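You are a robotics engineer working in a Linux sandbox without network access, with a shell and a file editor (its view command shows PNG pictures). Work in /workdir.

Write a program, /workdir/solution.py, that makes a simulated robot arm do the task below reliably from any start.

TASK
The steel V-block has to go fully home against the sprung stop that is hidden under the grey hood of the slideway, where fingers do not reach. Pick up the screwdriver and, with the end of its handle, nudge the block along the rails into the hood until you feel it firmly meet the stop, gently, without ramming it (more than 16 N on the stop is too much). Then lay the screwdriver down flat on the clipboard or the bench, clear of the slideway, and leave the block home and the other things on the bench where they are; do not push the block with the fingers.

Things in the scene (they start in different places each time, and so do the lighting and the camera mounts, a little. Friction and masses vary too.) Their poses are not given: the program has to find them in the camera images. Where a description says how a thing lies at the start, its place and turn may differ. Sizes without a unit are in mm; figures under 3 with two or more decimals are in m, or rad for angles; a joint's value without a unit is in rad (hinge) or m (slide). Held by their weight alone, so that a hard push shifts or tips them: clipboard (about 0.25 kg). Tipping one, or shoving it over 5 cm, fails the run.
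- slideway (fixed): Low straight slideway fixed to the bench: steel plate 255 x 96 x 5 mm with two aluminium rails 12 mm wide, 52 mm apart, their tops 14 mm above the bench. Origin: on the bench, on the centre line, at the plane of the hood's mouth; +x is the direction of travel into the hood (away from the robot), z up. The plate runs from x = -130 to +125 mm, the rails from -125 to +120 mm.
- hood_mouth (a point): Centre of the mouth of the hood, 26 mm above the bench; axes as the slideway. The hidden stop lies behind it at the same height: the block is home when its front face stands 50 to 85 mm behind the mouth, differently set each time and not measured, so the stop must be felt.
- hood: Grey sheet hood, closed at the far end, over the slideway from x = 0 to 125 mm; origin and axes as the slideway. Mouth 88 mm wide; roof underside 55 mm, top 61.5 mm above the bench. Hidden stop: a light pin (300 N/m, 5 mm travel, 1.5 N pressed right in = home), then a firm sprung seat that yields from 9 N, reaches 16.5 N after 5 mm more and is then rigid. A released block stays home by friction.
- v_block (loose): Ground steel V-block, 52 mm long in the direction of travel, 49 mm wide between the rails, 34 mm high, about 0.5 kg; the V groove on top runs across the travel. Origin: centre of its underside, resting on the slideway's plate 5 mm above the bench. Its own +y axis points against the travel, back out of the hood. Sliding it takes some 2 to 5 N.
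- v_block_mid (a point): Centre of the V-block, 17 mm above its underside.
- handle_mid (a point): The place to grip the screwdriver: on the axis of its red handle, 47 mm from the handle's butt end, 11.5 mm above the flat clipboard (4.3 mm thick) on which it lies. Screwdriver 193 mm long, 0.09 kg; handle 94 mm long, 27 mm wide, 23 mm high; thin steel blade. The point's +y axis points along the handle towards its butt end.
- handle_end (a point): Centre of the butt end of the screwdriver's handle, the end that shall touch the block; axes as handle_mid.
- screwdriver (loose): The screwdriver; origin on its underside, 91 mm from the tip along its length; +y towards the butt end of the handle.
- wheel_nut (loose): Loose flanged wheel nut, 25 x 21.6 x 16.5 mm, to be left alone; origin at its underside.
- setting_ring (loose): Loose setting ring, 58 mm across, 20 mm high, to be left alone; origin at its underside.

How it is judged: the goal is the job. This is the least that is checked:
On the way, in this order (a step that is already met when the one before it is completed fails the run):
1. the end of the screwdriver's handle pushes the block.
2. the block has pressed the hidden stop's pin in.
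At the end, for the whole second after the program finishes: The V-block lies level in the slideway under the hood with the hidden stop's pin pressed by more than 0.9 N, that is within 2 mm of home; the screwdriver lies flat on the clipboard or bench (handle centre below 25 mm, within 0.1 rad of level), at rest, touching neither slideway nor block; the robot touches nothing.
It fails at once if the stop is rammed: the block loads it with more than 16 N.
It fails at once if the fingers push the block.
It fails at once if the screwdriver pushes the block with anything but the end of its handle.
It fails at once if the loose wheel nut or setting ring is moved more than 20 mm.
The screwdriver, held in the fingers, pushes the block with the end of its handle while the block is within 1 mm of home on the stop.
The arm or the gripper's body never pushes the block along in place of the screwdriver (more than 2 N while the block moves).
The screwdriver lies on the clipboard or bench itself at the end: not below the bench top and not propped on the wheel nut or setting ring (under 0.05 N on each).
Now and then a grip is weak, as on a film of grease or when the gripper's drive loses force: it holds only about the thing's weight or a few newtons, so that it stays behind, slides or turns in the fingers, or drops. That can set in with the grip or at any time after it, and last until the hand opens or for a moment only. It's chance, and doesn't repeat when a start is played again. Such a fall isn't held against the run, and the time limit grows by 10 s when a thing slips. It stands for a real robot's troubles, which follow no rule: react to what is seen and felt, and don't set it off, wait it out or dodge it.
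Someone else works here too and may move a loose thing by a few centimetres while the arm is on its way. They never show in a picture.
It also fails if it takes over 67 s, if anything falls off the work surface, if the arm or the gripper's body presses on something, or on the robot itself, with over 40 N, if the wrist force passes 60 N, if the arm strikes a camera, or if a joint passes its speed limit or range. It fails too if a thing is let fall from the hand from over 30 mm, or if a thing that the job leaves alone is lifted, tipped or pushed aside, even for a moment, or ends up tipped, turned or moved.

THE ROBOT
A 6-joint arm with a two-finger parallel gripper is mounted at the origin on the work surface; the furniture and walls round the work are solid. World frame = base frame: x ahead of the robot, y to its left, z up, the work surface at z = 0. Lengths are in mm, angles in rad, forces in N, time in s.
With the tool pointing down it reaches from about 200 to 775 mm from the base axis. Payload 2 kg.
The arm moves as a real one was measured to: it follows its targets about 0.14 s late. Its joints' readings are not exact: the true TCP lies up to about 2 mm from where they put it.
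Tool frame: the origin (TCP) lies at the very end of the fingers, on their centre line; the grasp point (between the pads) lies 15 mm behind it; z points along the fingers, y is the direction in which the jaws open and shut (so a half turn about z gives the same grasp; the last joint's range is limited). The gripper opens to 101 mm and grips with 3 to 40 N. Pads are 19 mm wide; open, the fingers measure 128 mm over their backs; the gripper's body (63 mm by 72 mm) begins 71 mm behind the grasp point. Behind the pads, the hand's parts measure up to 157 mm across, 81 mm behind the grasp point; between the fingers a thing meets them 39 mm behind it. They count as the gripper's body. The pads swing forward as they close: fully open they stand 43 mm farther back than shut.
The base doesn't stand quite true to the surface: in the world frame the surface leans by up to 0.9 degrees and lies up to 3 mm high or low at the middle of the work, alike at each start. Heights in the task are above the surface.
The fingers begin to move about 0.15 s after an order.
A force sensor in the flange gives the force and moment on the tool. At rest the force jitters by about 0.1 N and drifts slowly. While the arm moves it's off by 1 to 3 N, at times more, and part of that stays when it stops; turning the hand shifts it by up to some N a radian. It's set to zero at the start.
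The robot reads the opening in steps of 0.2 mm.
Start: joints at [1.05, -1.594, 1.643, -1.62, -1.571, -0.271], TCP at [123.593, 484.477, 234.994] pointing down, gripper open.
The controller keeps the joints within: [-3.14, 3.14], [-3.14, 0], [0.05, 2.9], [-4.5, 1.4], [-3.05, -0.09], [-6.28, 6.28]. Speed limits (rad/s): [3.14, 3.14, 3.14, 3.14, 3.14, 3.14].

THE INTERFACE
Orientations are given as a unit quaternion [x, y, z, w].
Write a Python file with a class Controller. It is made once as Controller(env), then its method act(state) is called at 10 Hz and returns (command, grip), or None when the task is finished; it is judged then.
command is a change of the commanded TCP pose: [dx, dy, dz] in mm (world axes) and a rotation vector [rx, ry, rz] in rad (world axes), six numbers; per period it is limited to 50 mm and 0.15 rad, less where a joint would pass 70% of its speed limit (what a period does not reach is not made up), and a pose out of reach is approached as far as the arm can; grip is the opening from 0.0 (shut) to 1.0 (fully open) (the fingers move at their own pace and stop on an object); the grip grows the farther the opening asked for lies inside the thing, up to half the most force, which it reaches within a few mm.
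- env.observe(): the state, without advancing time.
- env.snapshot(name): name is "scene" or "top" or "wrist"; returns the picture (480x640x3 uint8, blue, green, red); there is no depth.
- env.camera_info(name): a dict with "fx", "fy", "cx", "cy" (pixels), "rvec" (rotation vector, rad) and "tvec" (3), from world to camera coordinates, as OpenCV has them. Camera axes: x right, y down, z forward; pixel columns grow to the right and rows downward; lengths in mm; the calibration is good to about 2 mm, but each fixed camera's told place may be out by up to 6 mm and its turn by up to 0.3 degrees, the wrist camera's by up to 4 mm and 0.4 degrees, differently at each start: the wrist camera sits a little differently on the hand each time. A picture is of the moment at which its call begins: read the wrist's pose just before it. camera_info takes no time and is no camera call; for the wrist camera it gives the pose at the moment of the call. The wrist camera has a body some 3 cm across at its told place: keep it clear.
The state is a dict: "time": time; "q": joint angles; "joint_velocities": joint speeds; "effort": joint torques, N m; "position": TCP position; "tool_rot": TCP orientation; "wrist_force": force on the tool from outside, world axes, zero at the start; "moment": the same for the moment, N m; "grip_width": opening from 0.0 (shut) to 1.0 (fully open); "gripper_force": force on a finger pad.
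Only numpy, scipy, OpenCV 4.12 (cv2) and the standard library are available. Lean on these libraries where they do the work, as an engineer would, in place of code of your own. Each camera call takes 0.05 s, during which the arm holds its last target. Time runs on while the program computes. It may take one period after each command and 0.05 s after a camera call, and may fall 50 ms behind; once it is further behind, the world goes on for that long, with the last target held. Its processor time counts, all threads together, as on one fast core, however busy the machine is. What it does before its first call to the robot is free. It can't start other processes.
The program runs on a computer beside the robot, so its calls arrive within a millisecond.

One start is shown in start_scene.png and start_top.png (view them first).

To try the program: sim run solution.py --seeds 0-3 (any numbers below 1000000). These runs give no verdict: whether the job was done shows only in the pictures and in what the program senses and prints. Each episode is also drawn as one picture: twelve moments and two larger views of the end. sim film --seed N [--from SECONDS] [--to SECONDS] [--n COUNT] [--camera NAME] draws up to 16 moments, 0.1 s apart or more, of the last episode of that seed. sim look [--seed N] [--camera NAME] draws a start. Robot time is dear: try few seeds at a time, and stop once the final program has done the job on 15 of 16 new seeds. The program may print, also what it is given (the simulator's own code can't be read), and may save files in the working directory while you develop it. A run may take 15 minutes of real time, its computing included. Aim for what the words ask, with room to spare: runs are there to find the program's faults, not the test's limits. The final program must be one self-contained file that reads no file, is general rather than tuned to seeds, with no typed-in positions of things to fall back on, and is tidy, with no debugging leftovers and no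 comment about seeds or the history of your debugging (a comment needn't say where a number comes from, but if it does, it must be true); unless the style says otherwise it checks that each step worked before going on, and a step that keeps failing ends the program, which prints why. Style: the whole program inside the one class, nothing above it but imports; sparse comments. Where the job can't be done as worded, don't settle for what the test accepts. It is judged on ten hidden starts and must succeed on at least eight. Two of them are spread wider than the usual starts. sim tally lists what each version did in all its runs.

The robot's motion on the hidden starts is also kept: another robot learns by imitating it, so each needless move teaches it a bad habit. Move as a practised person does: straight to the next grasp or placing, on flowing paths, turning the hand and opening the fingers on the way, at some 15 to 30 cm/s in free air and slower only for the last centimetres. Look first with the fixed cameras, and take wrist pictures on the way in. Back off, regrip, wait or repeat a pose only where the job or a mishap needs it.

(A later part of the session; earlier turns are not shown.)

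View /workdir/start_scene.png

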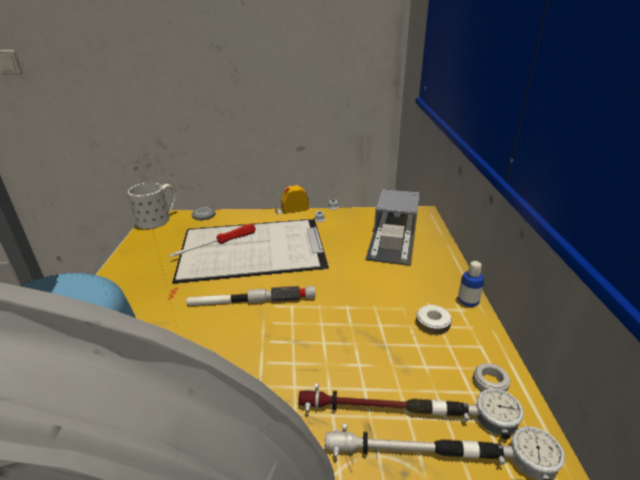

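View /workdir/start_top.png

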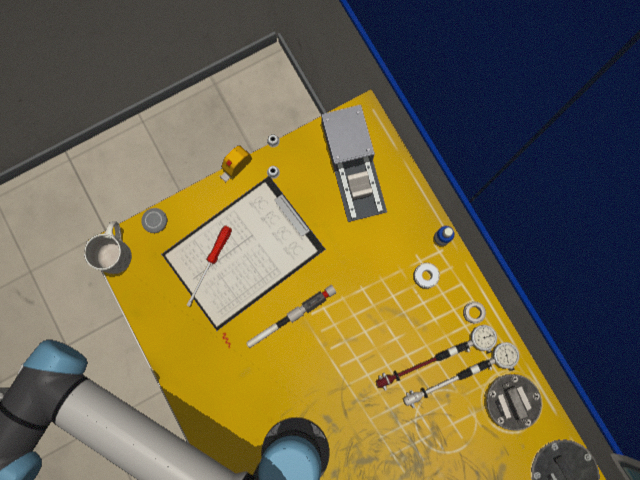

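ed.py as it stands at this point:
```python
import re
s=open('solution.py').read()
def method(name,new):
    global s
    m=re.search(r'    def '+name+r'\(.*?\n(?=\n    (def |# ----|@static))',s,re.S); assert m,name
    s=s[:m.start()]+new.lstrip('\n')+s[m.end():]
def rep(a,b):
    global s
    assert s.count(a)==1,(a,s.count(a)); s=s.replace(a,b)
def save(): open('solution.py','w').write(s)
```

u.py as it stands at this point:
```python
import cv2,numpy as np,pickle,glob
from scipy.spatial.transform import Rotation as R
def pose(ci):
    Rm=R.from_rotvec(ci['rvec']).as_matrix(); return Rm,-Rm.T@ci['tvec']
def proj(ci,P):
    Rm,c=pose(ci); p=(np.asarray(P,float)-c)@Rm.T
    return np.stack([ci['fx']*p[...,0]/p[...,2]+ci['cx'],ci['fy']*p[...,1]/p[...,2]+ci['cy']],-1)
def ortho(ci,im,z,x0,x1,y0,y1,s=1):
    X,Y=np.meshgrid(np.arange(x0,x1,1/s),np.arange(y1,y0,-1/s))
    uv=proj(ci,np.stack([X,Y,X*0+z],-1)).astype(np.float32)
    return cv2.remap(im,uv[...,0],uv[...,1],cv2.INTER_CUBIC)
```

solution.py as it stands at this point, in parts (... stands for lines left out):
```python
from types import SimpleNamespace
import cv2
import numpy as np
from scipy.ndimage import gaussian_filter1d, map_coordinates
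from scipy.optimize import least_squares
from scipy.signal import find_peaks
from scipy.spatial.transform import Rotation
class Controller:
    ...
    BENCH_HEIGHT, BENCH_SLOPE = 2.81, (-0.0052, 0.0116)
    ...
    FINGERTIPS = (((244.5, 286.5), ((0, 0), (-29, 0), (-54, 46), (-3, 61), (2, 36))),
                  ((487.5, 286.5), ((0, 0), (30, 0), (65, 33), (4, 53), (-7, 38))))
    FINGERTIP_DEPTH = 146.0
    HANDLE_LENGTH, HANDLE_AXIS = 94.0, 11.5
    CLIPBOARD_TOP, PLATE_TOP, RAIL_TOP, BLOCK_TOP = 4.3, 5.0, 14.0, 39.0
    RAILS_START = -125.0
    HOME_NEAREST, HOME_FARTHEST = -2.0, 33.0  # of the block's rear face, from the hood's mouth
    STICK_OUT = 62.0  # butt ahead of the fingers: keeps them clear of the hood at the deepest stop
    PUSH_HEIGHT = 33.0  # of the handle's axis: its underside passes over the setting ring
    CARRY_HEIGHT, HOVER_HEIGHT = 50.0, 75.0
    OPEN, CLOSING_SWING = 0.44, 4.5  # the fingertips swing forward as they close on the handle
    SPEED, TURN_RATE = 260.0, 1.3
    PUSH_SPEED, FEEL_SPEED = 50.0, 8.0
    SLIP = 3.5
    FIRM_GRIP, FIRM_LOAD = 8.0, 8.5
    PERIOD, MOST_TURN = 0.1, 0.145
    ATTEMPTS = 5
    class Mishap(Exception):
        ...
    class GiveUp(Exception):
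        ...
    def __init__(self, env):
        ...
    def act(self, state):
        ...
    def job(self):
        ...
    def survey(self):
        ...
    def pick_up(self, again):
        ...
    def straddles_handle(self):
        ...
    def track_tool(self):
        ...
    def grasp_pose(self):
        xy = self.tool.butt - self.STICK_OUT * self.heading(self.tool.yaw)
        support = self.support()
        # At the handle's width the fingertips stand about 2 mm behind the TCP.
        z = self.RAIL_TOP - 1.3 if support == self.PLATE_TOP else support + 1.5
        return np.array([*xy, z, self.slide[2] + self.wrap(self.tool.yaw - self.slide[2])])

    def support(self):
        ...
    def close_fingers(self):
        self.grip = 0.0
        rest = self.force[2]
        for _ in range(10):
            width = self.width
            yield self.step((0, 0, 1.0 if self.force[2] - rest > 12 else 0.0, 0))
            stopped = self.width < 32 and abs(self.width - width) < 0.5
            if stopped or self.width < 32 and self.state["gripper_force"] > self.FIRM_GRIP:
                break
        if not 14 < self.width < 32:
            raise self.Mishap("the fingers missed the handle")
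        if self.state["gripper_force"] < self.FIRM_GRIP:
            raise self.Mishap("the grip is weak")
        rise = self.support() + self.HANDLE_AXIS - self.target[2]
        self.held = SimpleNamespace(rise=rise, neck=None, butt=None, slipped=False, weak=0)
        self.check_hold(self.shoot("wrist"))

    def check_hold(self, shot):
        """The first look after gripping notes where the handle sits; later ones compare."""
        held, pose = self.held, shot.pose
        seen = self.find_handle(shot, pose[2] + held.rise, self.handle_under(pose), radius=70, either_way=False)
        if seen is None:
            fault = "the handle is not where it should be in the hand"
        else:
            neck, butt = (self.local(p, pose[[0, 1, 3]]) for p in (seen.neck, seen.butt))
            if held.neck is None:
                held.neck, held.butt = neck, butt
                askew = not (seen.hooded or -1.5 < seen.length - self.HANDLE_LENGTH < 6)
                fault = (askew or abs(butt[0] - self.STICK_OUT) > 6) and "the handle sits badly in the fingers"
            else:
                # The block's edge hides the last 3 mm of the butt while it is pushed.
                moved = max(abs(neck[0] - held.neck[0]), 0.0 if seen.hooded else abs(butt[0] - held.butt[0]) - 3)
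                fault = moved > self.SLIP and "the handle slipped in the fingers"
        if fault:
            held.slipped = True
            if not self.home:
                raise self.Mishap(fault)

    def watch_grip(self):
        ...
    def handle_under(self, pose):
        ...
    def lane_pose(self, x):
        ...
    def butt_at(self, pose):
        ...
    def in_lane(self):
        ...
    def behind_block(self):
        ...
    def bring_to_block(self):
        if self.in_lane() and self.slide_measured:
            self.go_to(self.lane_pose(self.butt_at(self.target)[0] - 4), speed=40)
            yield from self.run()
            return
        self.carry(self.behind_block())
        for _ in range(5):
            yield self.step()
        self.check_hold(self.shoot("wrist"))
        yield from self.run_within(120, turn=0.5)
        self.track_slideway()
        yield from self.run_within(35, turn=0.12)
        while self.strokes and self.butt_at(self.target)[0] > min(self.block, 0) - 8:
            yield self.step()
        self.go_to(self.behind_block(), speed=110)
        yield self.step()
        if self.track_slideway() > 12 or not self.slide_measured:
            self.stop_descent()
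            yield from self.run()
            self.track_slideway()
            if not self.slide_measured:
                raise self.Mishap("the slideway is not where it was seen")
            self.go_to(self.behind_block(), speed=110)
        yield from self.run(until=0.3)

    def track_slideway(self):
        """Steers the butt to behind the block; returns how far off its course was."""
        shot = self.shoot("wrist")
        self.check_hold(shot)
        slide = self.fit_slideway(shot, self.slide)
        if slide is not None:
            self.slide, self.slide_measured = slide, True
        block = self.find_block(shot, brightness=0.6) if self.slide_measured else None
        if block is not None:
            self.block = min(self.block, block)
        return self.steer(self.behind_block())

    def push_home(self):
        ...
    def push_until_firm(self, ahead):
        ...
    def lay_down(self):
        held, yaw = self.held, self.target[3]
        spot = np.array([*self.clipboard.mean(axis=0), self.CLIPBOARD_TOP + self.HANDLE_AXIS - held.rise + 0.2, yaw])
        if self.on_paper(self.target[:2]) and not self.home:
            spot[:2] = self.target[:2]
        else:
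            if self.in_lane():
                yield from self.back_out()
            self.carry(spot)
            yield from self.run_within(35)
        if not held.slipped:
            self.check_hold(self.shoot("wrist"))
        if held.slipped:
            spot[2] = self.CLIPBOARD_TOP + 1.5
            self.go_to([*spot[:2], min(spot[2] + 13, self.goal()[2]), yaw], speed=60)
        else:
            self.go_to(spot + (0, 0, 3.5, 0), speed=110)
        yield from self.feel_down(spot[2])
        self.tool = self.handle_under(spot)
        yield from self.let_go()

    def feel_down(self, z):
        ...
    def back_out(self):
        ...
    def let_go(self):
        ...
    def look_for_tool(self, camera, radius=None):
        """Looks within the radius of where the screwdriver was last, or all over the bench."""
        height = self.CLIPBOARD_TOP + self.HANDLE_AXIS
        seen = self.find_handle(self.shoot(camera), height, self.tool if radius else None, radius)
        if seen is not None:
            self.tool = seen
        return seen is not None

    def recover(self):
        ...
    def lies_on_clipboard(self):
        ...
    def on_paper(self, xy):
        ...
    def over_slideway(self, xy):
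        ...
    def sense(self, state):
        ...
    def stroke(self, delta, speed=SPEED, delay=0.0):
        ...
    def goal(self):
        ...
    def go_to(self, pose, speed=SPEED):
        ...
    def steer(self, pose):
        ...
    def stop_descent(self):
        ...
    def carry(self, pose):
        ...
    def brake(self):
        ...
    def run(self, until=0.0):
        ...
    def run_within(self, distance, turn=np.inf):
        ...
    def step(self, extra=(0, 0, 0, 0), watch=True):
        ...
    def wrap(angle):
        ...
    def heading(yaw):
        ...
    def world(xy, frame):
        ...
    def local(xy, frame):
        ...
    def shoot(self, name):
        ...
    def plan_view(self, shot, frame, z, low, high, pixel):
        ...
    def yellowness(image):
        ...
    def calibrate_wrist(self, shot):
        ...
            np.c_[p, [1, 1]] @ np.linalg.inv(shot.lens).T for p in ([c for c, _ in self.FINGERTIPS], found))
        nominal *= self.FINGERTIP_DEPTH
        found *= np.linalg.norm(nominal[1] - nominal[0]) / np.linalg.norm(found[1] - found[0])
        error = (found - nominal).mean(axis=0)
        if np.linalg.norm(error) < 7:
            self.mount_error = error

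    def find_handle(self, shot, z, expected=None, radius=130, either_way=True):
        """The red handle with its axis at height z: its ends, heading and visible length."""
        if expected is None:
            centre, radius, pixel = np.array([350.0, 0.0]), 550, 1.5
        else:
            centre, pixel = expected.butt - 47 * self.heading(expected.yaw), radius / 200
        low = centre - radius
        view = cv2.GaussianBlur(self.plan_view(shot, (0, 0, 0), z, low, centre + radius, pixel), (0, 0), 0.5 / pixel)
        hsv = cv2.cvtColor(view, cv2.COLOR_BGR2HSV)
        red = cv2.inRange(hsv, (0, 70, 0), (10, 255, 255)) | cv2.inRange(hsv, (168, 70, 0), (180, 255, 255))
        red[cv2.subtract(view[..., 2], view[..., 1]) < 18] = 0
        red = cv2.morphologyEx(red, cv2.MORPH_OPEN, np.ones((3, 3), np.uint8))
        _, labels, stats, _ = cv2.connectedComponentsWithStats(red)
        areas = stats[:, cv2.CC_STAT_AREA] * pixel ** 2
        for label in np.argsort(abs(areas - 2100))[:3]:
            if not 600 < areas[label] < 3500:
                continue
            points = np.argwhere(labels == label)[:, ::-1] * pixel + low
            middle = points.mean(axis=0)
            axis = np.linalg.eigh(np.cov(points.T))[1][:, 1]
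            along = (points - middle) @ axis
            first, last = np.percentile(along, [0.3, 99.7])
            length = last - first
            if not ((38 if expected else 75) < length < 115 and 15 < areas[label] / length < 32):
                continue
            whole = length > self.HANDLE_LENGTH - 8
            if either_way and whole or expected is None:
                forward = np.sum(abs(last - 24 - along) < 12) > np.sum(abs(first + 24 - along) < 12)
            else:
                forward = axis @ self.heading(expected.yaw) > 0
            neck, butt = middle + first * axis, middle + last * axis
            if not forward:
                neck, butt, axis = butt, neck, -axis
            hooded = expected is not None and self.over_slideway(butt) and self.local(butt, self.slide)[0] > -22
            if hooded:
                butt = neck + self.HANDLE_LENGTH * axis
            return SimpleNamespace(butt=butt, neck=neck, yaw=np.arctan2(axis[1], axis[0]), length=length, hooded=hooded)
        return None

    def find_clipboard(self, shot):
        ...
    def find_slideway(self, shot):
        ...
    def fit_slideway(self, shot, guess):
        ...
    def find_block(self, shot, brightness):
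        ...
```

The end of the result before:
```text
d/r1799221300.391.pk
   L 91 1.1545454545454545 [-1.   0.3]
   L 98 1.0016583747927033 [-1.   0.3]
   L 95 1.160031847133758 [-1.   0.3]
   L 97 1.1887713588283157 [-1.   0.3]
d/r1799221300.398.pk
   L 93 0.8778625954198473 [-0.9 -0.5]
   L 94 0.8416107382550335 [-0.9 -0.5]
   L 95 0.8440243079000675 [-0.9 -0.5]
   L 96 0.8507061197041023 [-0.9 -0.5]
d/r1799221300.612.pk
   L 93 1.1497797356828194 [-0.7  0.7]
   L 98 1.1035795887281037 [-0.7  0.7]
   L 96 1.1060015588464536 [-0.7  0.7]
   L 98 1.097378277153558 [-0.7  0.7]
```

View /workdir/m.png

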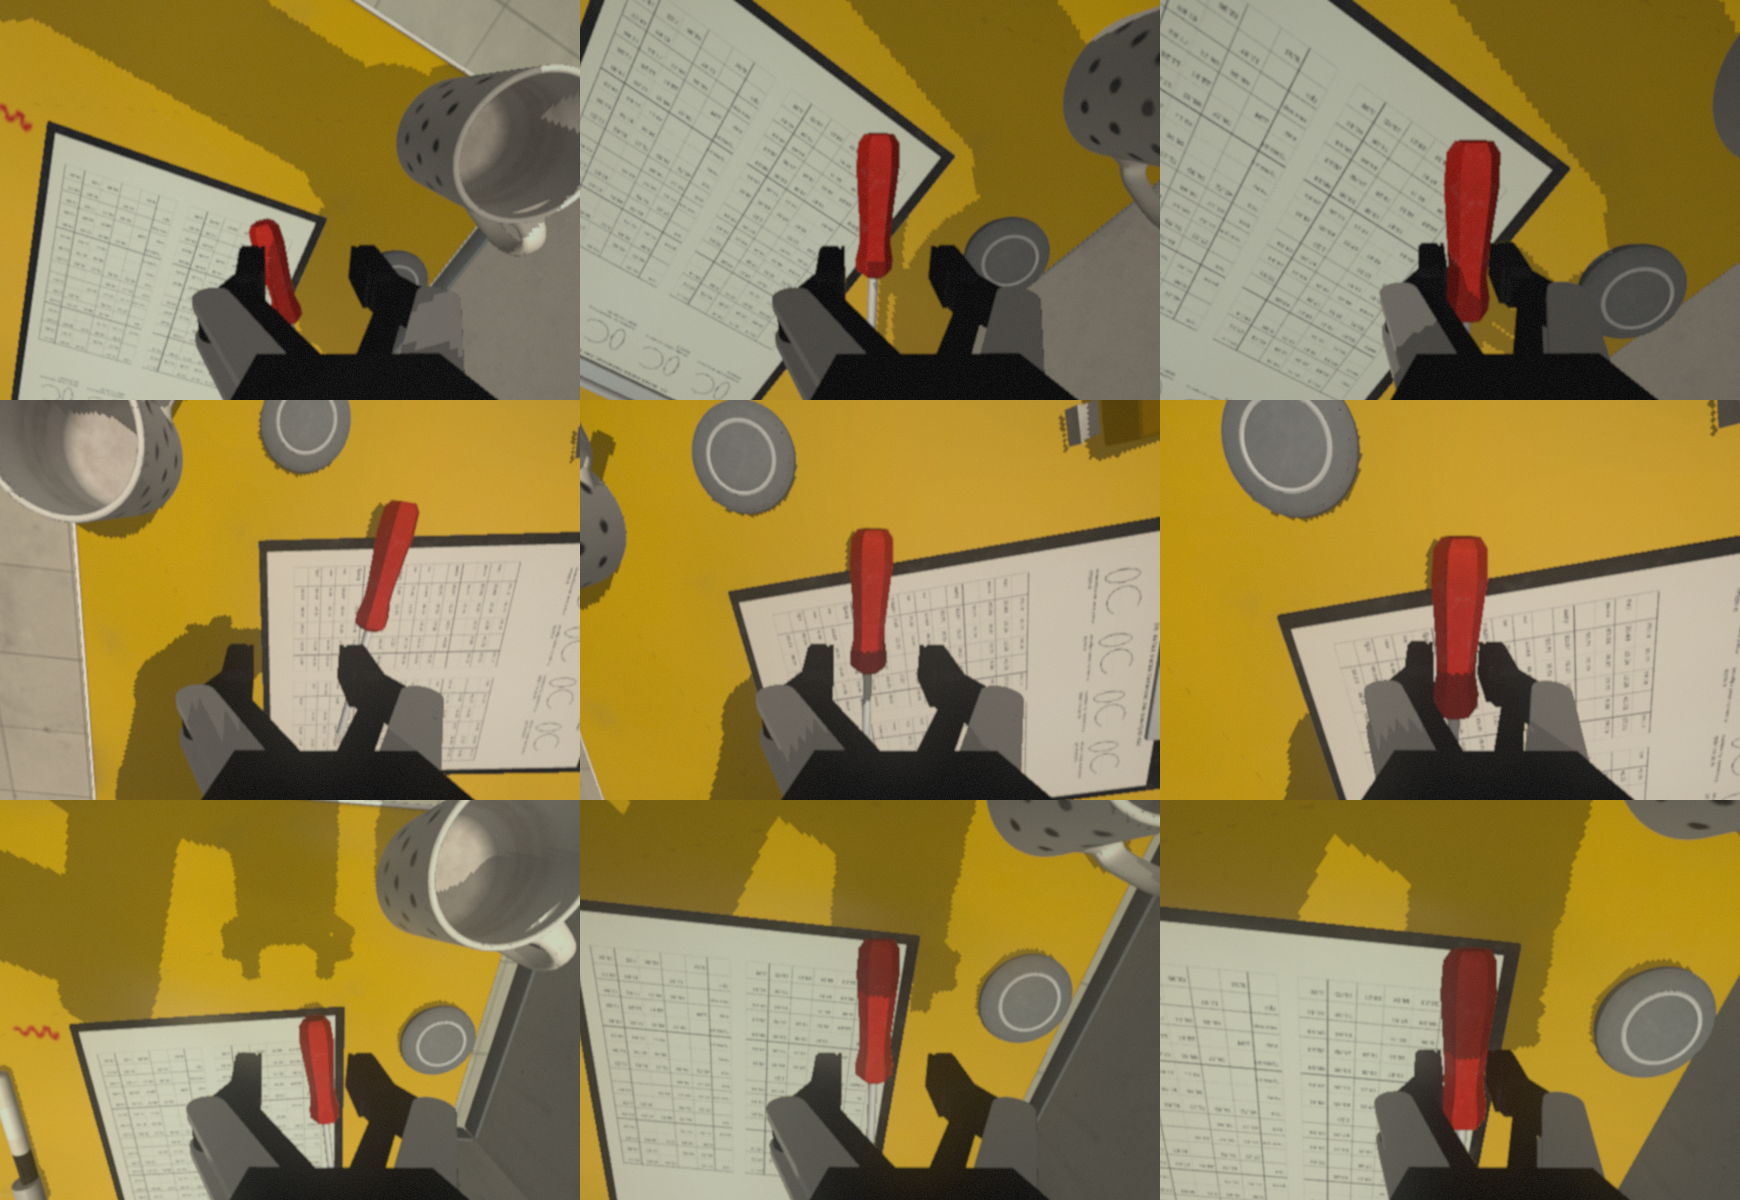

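```bash
cd /workdir; cat > e6.py <<'E'
import ed
from ed import rep
rep("radius=130, either_way=True):","radius=130, either_way=False):")
rep('''        """The red handle with its axis at height z: its ends, heading and visible length."""
''','''        """The red handle with its axis at height z: its ends, heading and visible length.

        The butt is the thicker end; unless either_way, it is taken to point as expected.
        """
''')
rep("self.handle_under(pose), radius=70, either_way=False)","self.handle_under(pose), 70, either_way=held.neck is None)")
rep("self.tool if radius else None, radius)","self.tool if radius else None, radius, either_way=True)")
rep('''        return np.array([*xy, z, self.slide[2] + self.wrap(self.tool.yaw - self.slide[2])])
''','''        turn = self.wrap(self.tool.yaw - self.goal()[3])
        yaw = self.goal()[3] + turn if abs(turn) < 0.6 else self.slide[2] + self.wrap(self.tool.yaw - self.slide[2])
        return np.array([*xy, z, yaw])
''')
rep("SimpleNamespace(rise=rise, neck","SimpleNamespace(rise=rise, width=self.width, neck")
rep('''            self.go_to(spot + (0, 0, 3.5, 0), speed=110)
''','''            rolled = abs(self.width - held.width) > 0.5
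            self.go_to(spot + (0, 0, 8.0 if rolled else 4.0, 0), speed=110)
''')
rep('''            if held.neck is None:
                held.neck, held.butt = neck, butt
                askew = not (seen.hooded or -1.5 < seen.length - self.HANDLE_LENGTH < 6)
                fault = (askew or abs(butt[0] - self.STICK_OUT) > 6) and "the handle sits badly in the fingers"
''','''            if held.neck is None:
                askew = not (seen.hooded or -1.5 < seen.length - self.HANDLE_LENGTH < 6)
                fault = (askew or abs(butt[0] - self.STICK_OUT) > 6) and "the handle sits badly in the fingers"
                if not fault:
                    held.neck, held.butt = neck, butt
''')
ed.save()
E
python3 e6.py; awk 'length>120' solution.py; sim run solution.py --seeds 400-407
```

```text
seed 400: ran (17.23 s, 0.08 s of it while the program computed)
  peaks (forces smoothed over 0.04 s; joint_speed as a share of its limit): {'wrist_N': 15.24, 'joint_speed': 0.26}
seed 401: ran (24.92 s, 0.07 s of it while the program computed)
  peaks (forces smoothed over 0.04 s; joint_speed as a share of its limit): {'wrist_N': 15.33, 'joint_speed': 0.56}
  printed:
    7.1 s: the handle slipped in the fingers
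seed 402: ran (20.2 s, 0.1 s of it while the program computed)
  peaks (forces smoothed over 0.04 s; joint_speed as a share of its limit): {'wrist_N': 13.09, 'joint_speed': 0.46}
seed 403: ran (17.14 s, 0.24 s of it while the program computed)
  peaks (forces smoothed over 0.04 s; joint_speed as a share of its limit): {'wrist_N': 13.98, 'joint_speed': 0.51}
seed 404: ran (19.07 s, 0.17 s of it while the program computed)
  peaks (forces smoothed over 0.04 s; joint_speed as a share of its limit): {'wrist_N': 14.57, 'joint_speed': 0.58}
seed 405: ran (17.15 s)
  peaks (forces smoothed over 0.04 s; joint_speed as a share of its limit): {'wrist_N': 13.17, 'joint_speed': 0.34}
seed 406: ran (22.7 s, 0.05 s of it while the program computed)
  peaks (forces smoothed over 0.04 s; joint_speed as a share of its limit): {'wrist_N': 14.92, 'joint_speed': 0.53}
seed 407: ran (21.44 s, 0.24 s of it while the program computed)
  peaks (forces smoothed over 0.04 s; joint_speed as a share of its limit): {'wrist_N': 15.57, 'joint_speed': 0.45}
seed 400 drawn, picture: /workdir/pics/film_55_400.png
seed 401 drawn, picture: /workdir/pics/film_55_401.png
seed 402 drawn, picture: /workdir/pics/film_55_402.png
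seed 403 drawn, picture: /workdir/pics/film_55_403.png
seed 404 drawn, picture: /workdir/pics/film_55_404.png
seed 405 drawn, picture: /workdir/pics/film_55_405.png
seed 406 drawn, picture: /workdir/pics/film_55_406.png
seed 407 drawn, picture: /workdir/pics/film_55_407.png
8 run
```

```bash
cd /workdir; sim film --seed 401 --from 5.2 --to 8.2 --n 12 --camera wrist; sim run solution.py --seeds 408-415; python3 -c "
import cv2,numpy as np,glob
for k,r in enumerate((range(400,408),range(408,416))):
    o=[cv2.resize(cv2.imread(sorted(glob.glob(f'pics/film_*_{s}.png'))[-1])[675:],None,fx=.8,fy=.8,interpolation=cv2.INTER_AREA) for s in r]
    cv2.imwrite(f'e{k}.png',np.vstack([np.hstack(o[i:i+2]) for i in range(0,8,2)]))
"; cp $(ls -t pics/part_*_401.png|head -1) m.png
```

View /workdir/m.png

View /workdir/e0.png

View /workdir/e1.png

```text
picture: /workdir/pics/part_5_401.png
seed 408: ran (19.81 s, 0.06 s of it while the program computed)
  peaks (forces smoothed over 0.04 s; joint_speed as a share of its limit): {'wrist_N': 12.19, 'joint_speed': 0.47}
seed 409: ran (21.93 s, 0.08 s of it while the program computed)
  peaks (forces smoothed over 0.04 s; joint_speed as a share of its limit): {'wrist_N': 20.99, 'joint_speed': 0.2}
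seed 410: ran (16.77 s, 0.07 s of it while the program computed)
  peaks (forces smoothed over 0.04 s; joint_speed as a share of its limit): {'wrist_N': 15.81, 'joint_speed': 0.28}
seed 411: ran (23.97 s, 0.07 s of it while the program computed)
  peaks (forces smoothed over 0.04 s; joint_speed as a share of its limit): {'wrist_N': 13.99, 'joint_speed': 0.34}
  printed:
    3.9 s: the grip has gone weak
seed 412: ran (19.51 s, 0.06 s of it while the program computed)
  peaks (forces smoothed over 0.04 s; joint_speed as a share of its limit): {'wrist_N': 13.45, 'joint_speed': 0.44}
seed 413: ran (20.35 s)
  peaks (forces smoothed over 0.04 s; joint_speed as a share of its limit): {'wrist_N': 15.51, 'joint_speed': 0.52}
seed 414: ran (18.68 s, 0.08 s of it while the program computed)
  peaks (forces smoothed over 0.04 s; joint_speed as a share of its limit): {'wrist_N': 12.05, 'joint_speed': 0.19}
seed 415: ran (20.45 s)
  peaks (forces smoothed over 0.04 s; joint_speed as a share of its limit): {'wrist_N': 13.59, 'joint_speed': 0.48}
seed 408 drawn, picture: /workdir/pics/film_63_408.png
seed 409 drawn, picture: /workdir/pics/film_63_409.png
seed 410 drawn, picture: /workdir/pics/film_63_410.png
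seed 411 drawn, picture: /workdir/pics/film_63_411.png
seed 412 drawn, picture: /workdir/pics/film_63_412.png
seed 413 drawn, picture: /workdir/pics/film_63_413.png
seed 414 drawn, picture: /workdir/pics/film_63_414.png
seed 415 drawn, picture: /workdir/pics/film_63_415.png
8 run
```

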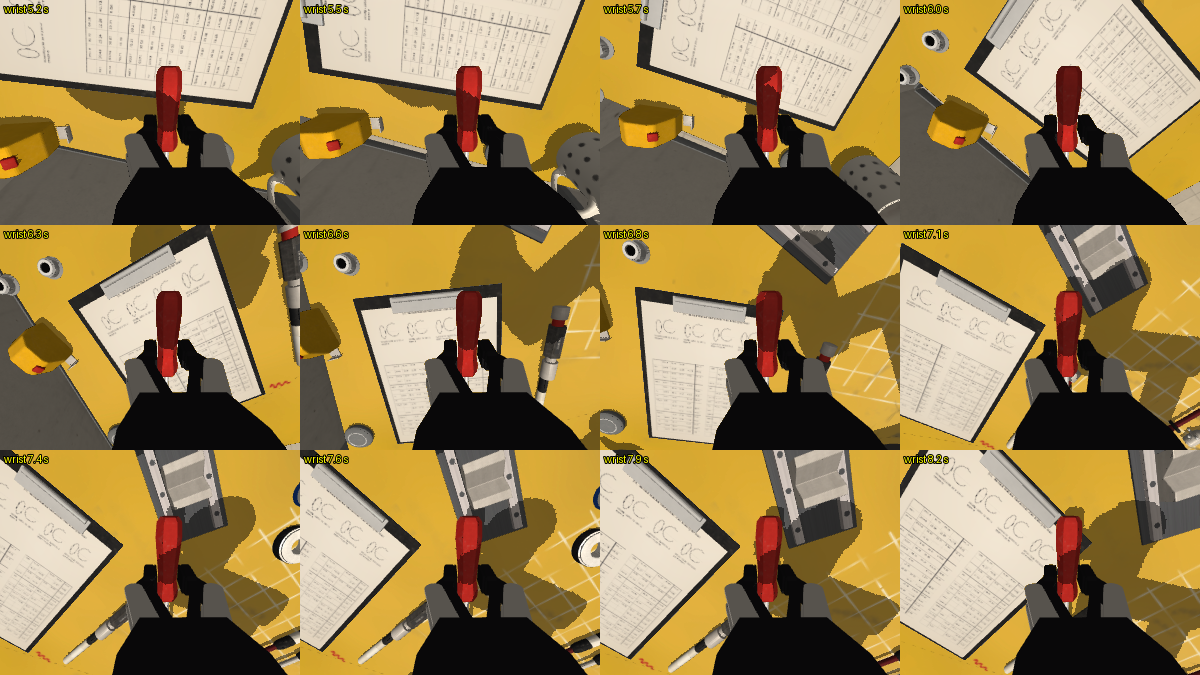

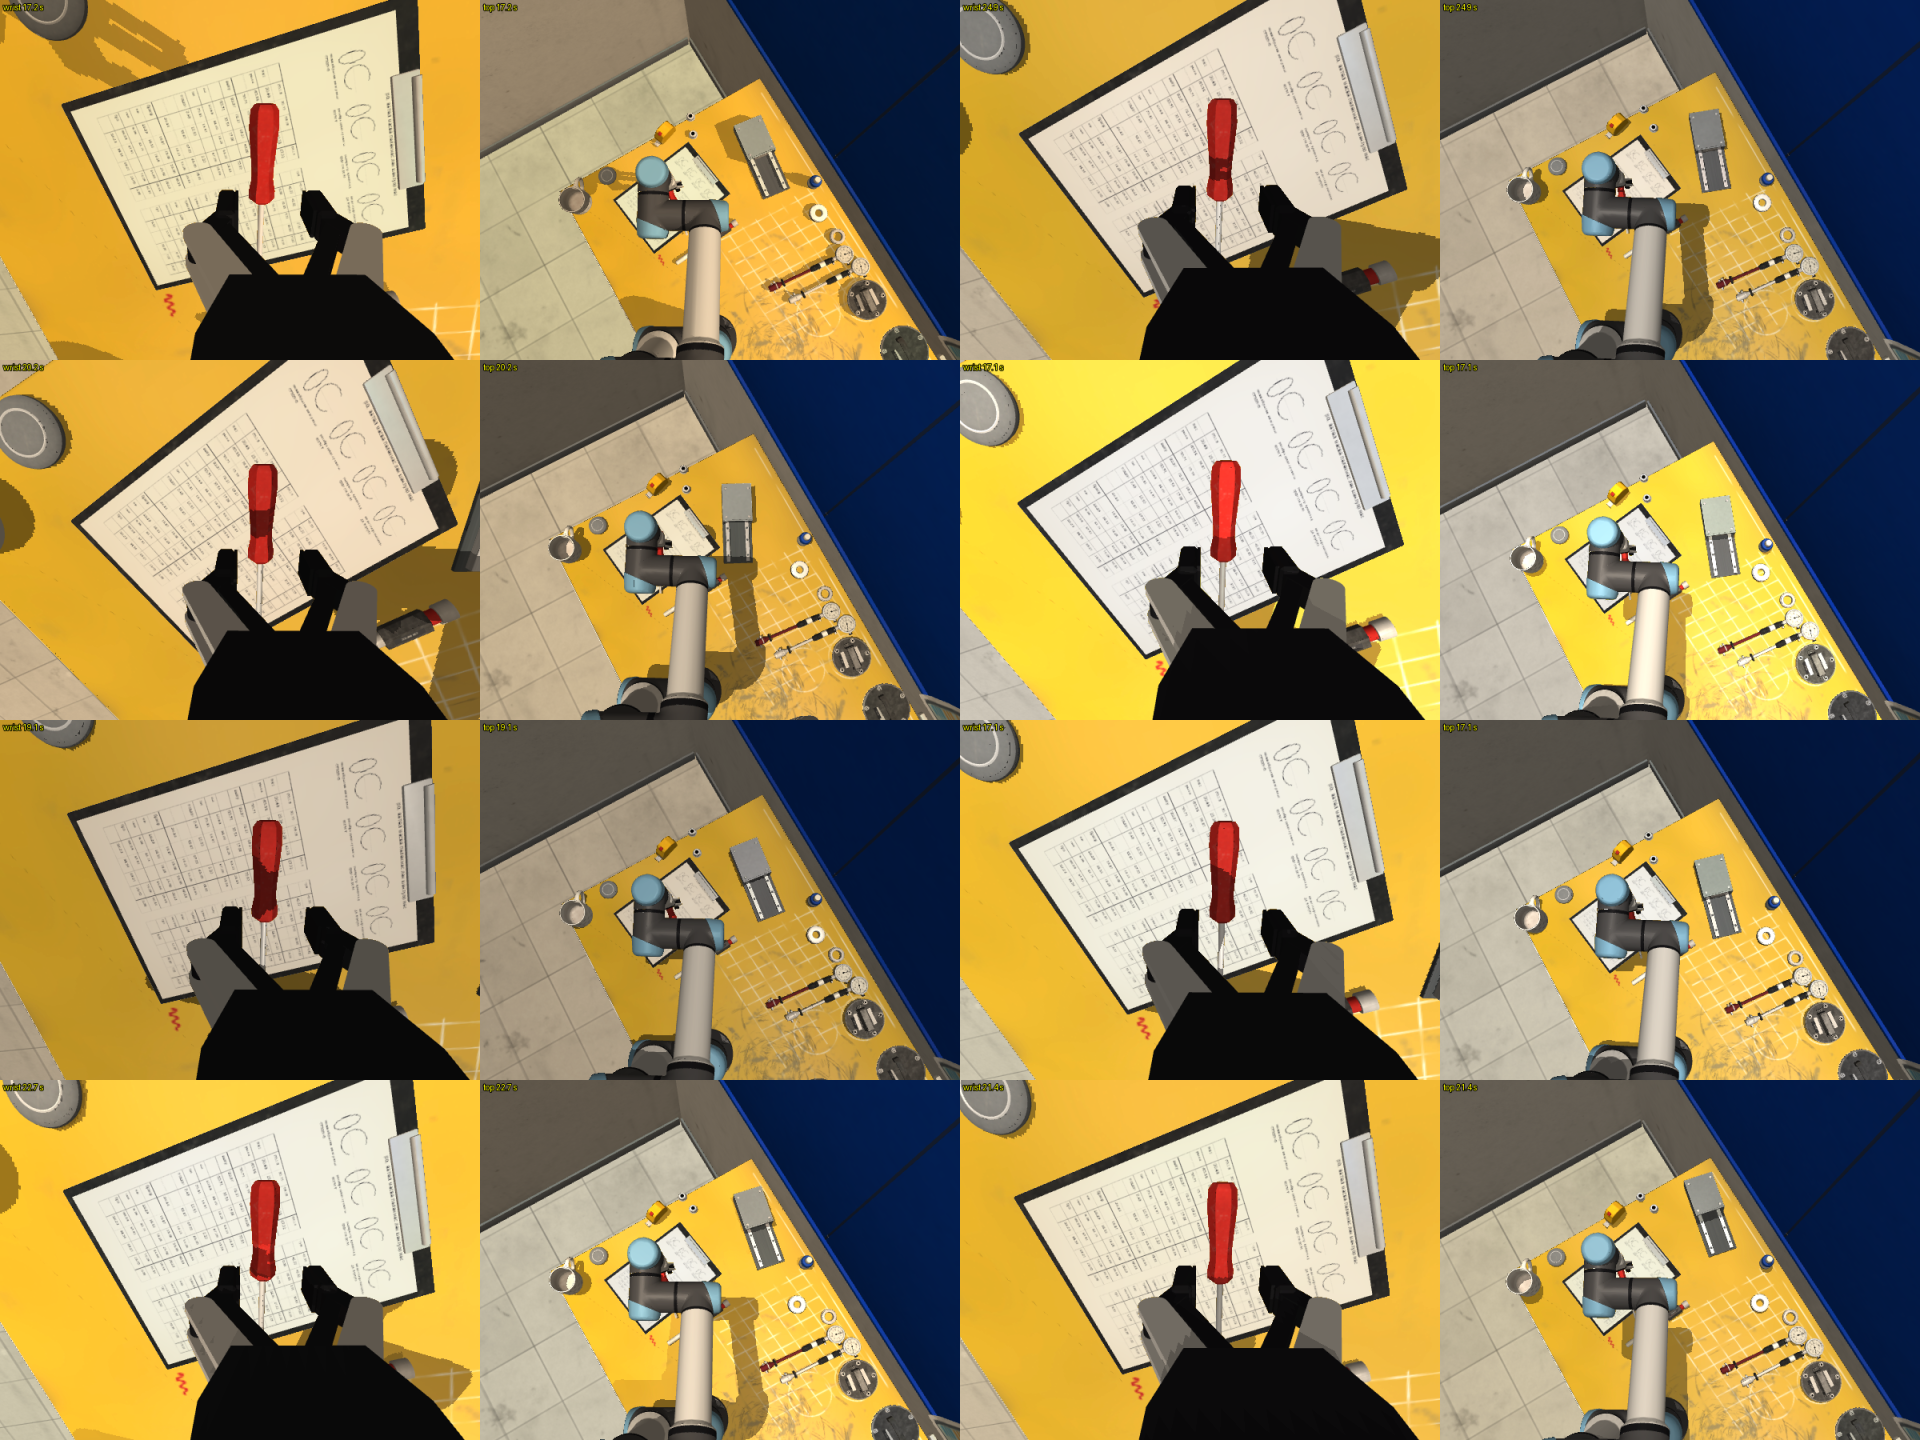

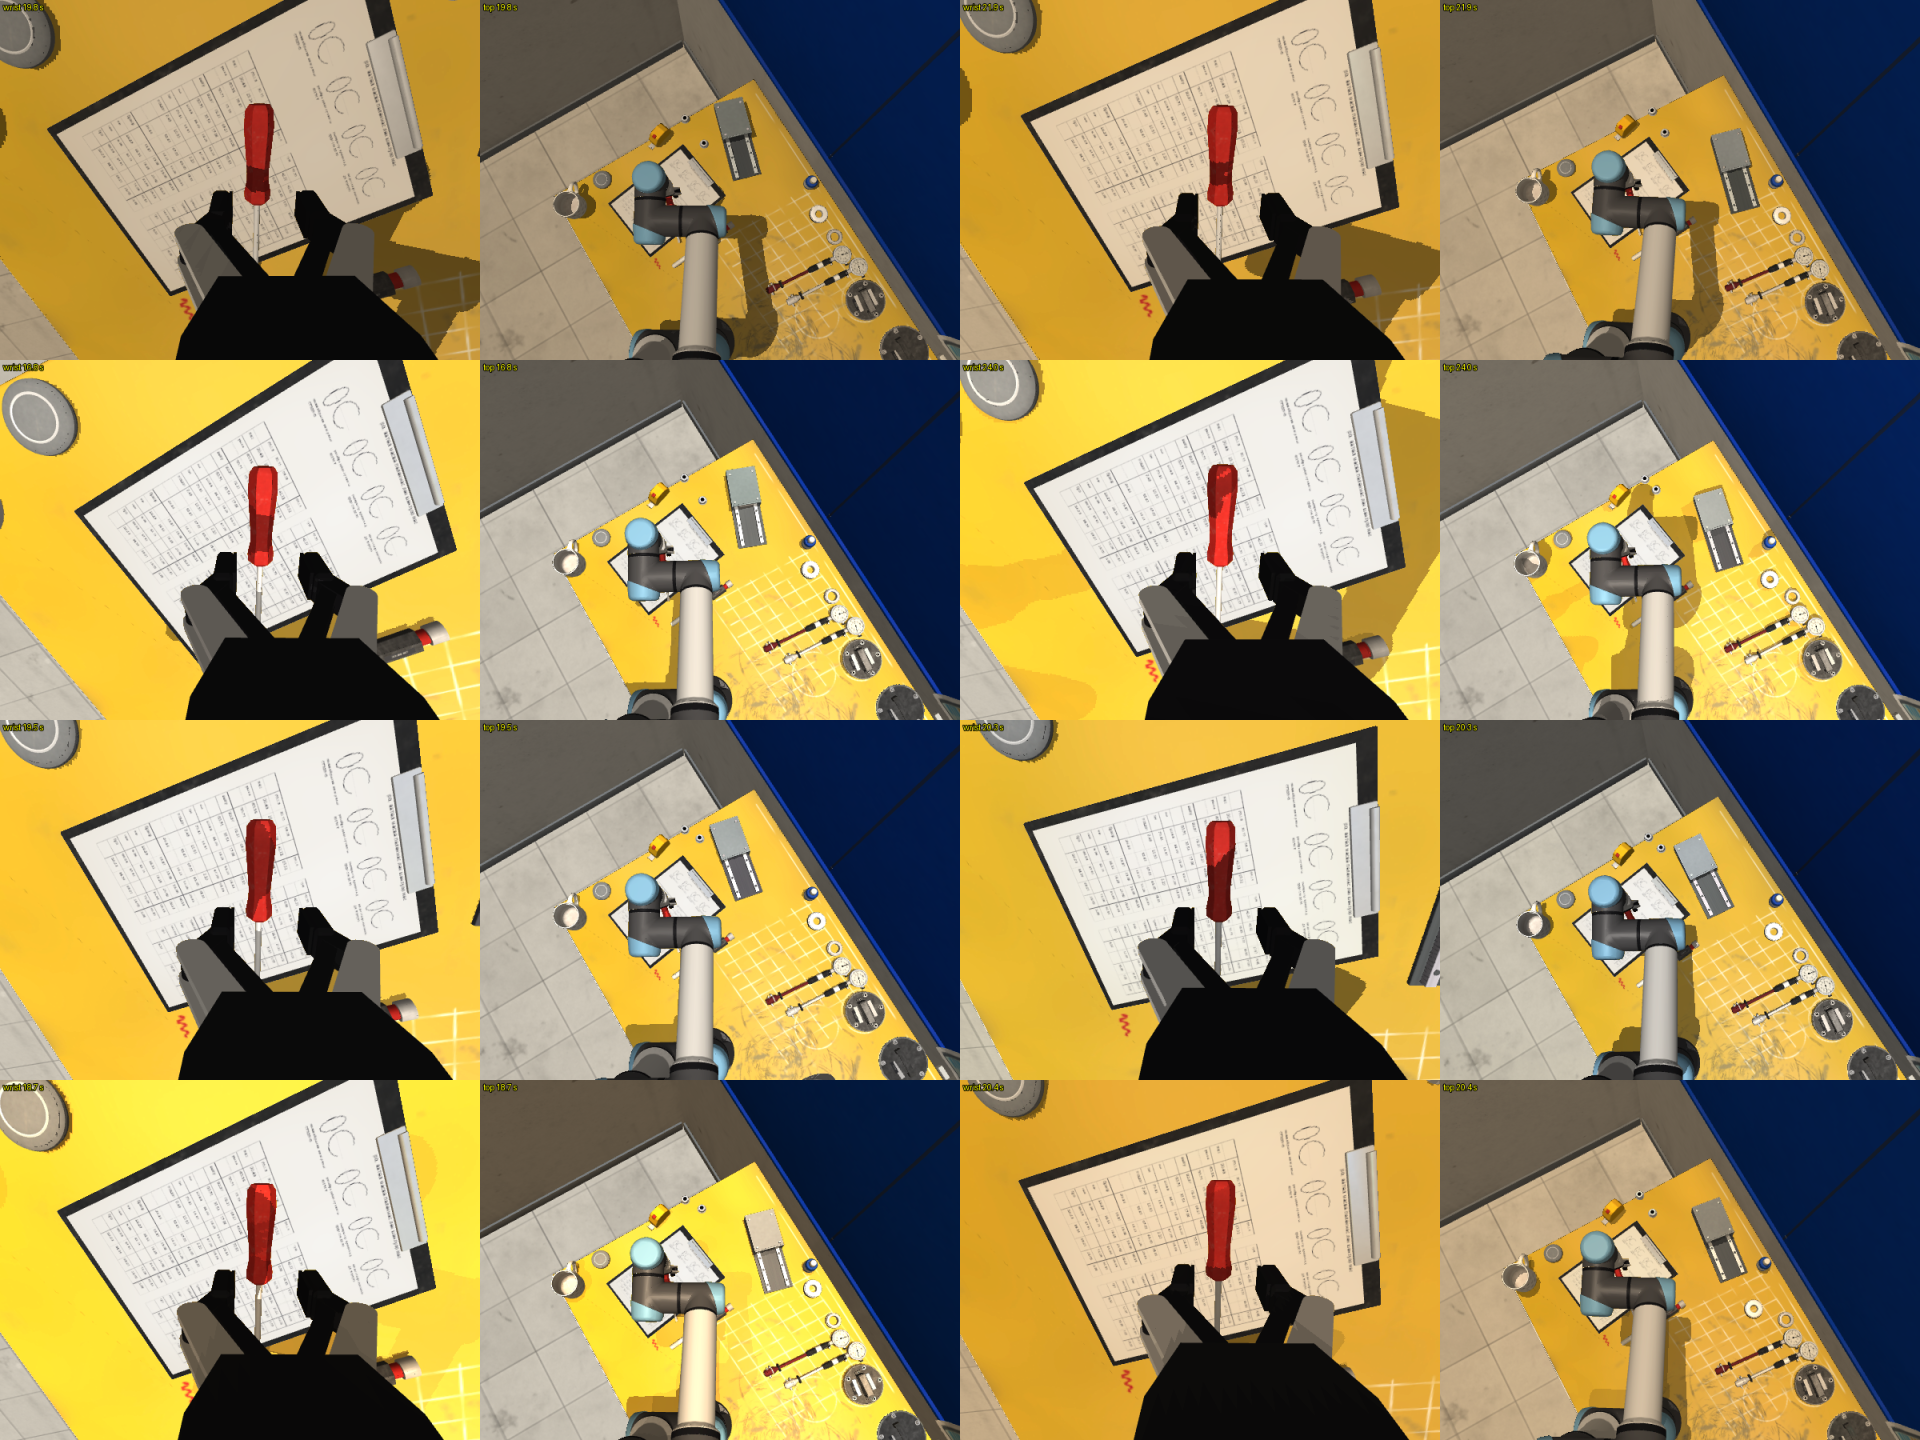

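```bash
cd /workdir; cat > e7.py <<'E'
import ed
from ed import rep
rep('''turn=0.5)
        self.track_slideway()
''','''turn=0.5)
        self.track_slideway(self.shoot("wrist"))
''')
rep('''        if self.track_slideway() > 12 or''','''        shot = self.shoot("wrist")
        self.check_hold(shot)
        if self.track_slideway(shot) > 12 or''')
rep('''            self.track_slideway()
''','''            self.track_slideway(self.shoot("wrist"))
''')
rep('''    def track_slideway(self):
        """Steers the butt to behind the block; returns how far off its course was."""
        shot = self.shoot("wrist")
        self.check_hold(shot)
''','''    def track_slideway(self, shot):
        """Steers the butt to behind the block; returns how far off its course was."""
''')
ed.save()
E
python3 e7.py; rm d/r*; cat solution.py devtail.py > dev.py; sim run dev.py --seeds 401,409 | grep -v drawn; python3 -c "
from u import *
for f in sorted(glob.glob('d/r*')):
  log,_=pickle.load(open(f,'rb')); print(f)
  for a,b in zip(log,log[1:]):
    if np.linalg.norm(b['f']-a['f'])>5: print(round(b['t'],1),b['w'],b['pose'].round(1),b['f'].round(1),round(b['wd'],1))
"
```

```text
seed 401: ran (18.21 s, 0.06 s of it while the program computed)
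  peaks (forces smoothed over 0.04 s; joint_speed as a share of its limit): {'wrist_N': 15.25, 'joint_speed': 0.56}
  printed:
    hold 4.8 [-34.5  -0.4] [62. -0.] w 24.4 gf 16.8
    stop at 12.2 [1.4 0. ] slide [581.32, -152.45, 0.19]
      free -0.9 slide 1.9 peak 13.2 -> on stop 11.3
    end home True 94.91588147165479 d/r1799221865.894.pk
seed 409: ran (21.93 s, 0.13 s of it while the program computed)
  peaks (forces smoothed over 0.04 s; joint_speed as a share of its limit): {'wrist_N': 14.02, 'joint_speed': 0.2}
  printed:
    hold 3.8 [-34.7  -0.4] [62.4  0.3] w 24.6 gf 16.5
    stop at 14.7 [31.1 -0. ] slide [523.57, -206.4, 0.28]
      free 0.6 slide 3.6 peak 14.5 -> on stop 10.9
    end home True 95.52559825034444 d/r1799221865.913.pk
2 run
d/r1799221865.894.pk
4.7 bring_to_block [522.4 259.1   6.1  -2.4] [-2.5 -5.8  6.6] 24.4
5.0 bring_to_block [522.2 259.1   6.6  -2.4] [ 0.5 -4.8 -0.9] 24.4
12.6 push_home/push_home [ 5.218e+02 -1.637e+02  2.250e+01  2.000e-01] [-4.5 -2.4  0.1] 24.4
12.7 push_home/push_home [ 5.212e+02 -1.639e+02  2.280e+01  2.000e-01] [ 1.2 -1.3 -0.7] 24.4
d/r1799221865.913.pk
3.8 bring_to_block [4.369e+02 1.701e+02 6.000e+00 4.000e-01] [-4.5  0.8  8.3] 24.6
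4.0 bring_to_block [4.367e+02 1.700e+02 6.800e+00 4.000e-01] [-0.5  0.9 -1.7] 24.4
15.1 push_home/push_home [ 4.936e+02 -2.154e+02  2.260e+01  3.000e-01] [-7.2 -0.6  0.4] 24.4
15.2 push_home/push_home [ 4.930e+02 -2.155e+02  2.280e+01  3.000e-01] [-0.8  0.6 -0.6] 24.4
19.6 lay_down/let_go [4.432e+02 1.316e+02 6.100e+00 3.000e-01] [-3.2  0.7  4.7] 24.4
19.7 lay_down/let_go/run [4.433e+02 1.316e+02 6.100e+00 3.000e-01] [-1.   1.   0.2] 29.5
```

```bash
cd /workdir; sim run solution.py --seeds 500-515 | grep -v drawn | sed 's/(forces smoothed.*limit)//'; python3 -c "
import cv2,numpy as np,glob
o=[]
for s in range(500,516):
    im=cv2.imread(sorted(glob.glob(f'pics/film_*_{s}.png'))[-1])
    o.append(np.hstack([cv2.resize(im[675:,100:500],(220,250),interpolation=cv2.INTER_AREA),im[735:985,800:1110][:, 20:290]]))
cv2.imwrite('e0.png',np.vstack([np.hstack(o[i:i+4]) for i in range(0,16,4)]))
"; sim tally | tail -8
```

View /workdir/e0.png

```text
seed 500: ran (21.41 s, 0.11 s of it while the program computed)
  peaks : {'wrist_N': 14.36, 'joint_speed': 0.53}
seed 501: ran (17.19 s, 0.24 s of it while the program computed)
  peaks : {'wrist_N': 13.92, 'joint_speed': 0.19}
seed 502: ran (18.37 s, 0.17 s of it while the program computed)
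  peaks : {'wrist_N': 14.83, 'joint_speed': 0.21}
seed 503: ran (16.18 s, 0.13 s of it while the program computed)
  peaks : {'wrist_N': 13.63, 'joint_speed': 0.51}
seed 504: ran (19.95 s)
  peaks : {'wrist_N': 14.57, 'joint_speed': 0.4}
seed 505: ran (18.85 s)
  peaks : {'wrist_N': 12.94, 'joint_speed': 0.54}
seed 506: ran (22.35 s)
  peaks : {'wrist_N': 12.89, 'joint_speed': 0.18}
seed 507: ran (17.3 s, 0.05 s of it while the program computed)
  peaks : {'wrist_N': 14.38, 'joint_speed': 0.22}
seed 508: ran (17.75 s)
  peaks : {'wrist_N': 14.66, 'joint_speed': 0.2}
seed 509: ran (21.63 s, 0.18 s of it while the program computed)
  peaks : {'wrist_N': 13.7, 'joint_speed': 0.4}
seed 510: ran (20.65 s)
  peaks : {'wrist_N': 12.84, 'joint_speed': 0.5}
seed 511: ran (20.78 s, 0.08 s of it while the program computed)
  peaks : {'wrist_N': 14.1, 'joint_speed': 0.34}
seed 512: ran (20.3 s, 0.05 s of it while the program computed)
  peaks : {'wrist_N': 15.25, 'joint_speed': 0.24}
seed 513: ran (18.97 s, 0.07 s of it while the program computed)
  peaks : {'wrist_N': 14.16, 'joint_speed': 0.56}
seed 514: ran (17.85 s)
  peaks : {'wrist_N': 14.28, 'joint_speed': 0.18}
seed 515: ran (15.35 s)
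  peaks : {'wrist_N': 14.41, 'joint_speed': 0.19}
16 run
version 13, dev_slide.py: 1 runs, on seeds 21; peak wrist force 14 N, highest fall 0 mm, largest shift of a thing to be left alone 0 mm
version 14, dev_slide.py: 1 runs, on seeds 22; peak wrist force 15 N, highest fall 0 mm, largest shift of a thing to be left alone 0 mm
version 15, dev_back.py: 1 runs, on seeds 23; peak wrist force 14 N, highest fall 22 mm, largest shift of a thing to be left alone 0 mm
version 16, solution.py: 8 runs, on seeds 300-307; peak wrist force 16 N, highest fall 0 mm, largest shift of a thing to be left alone 0 mm
version 17, dev.py: 3 runs, on seeds 300,304,307; peak wrist force 33 N, highest fall 0 mm, largest shift of a thing to be left alone 0 mm
version 18, solution.py: 16 runs, on seeds 400-415; peak wrist force 21 N, highest fall 0 mm, largest shift of a thing to be left alone 0 mm
version 19, dev.py: 2 runs, on seeds 401,409; peak wrist force 15 N, highest fall 0 mm, largest shift of a thing to be left alone 0 mm
version 20, solution.py as it stands: 16 runs, on seeds 500-515; peak wrist force 15 N, highest fall 0 mm, largest shift of a thing to be left alone 0 mm
```

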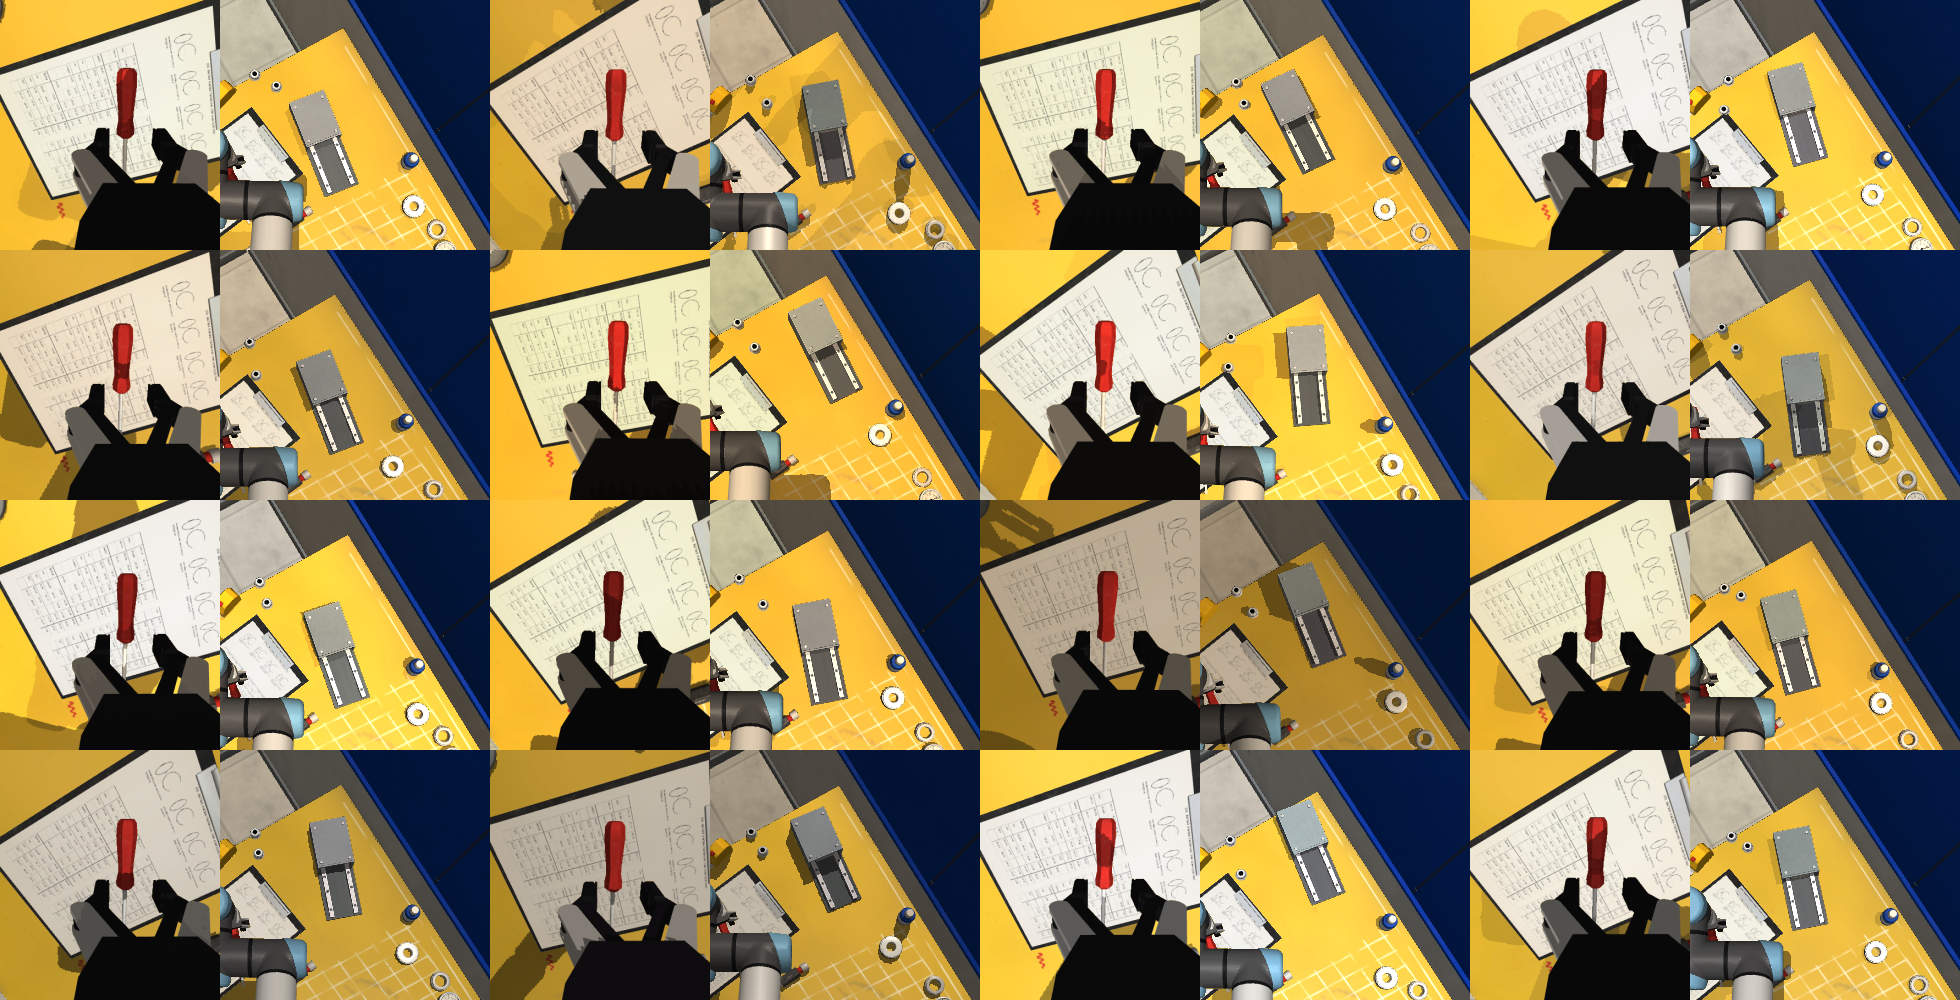

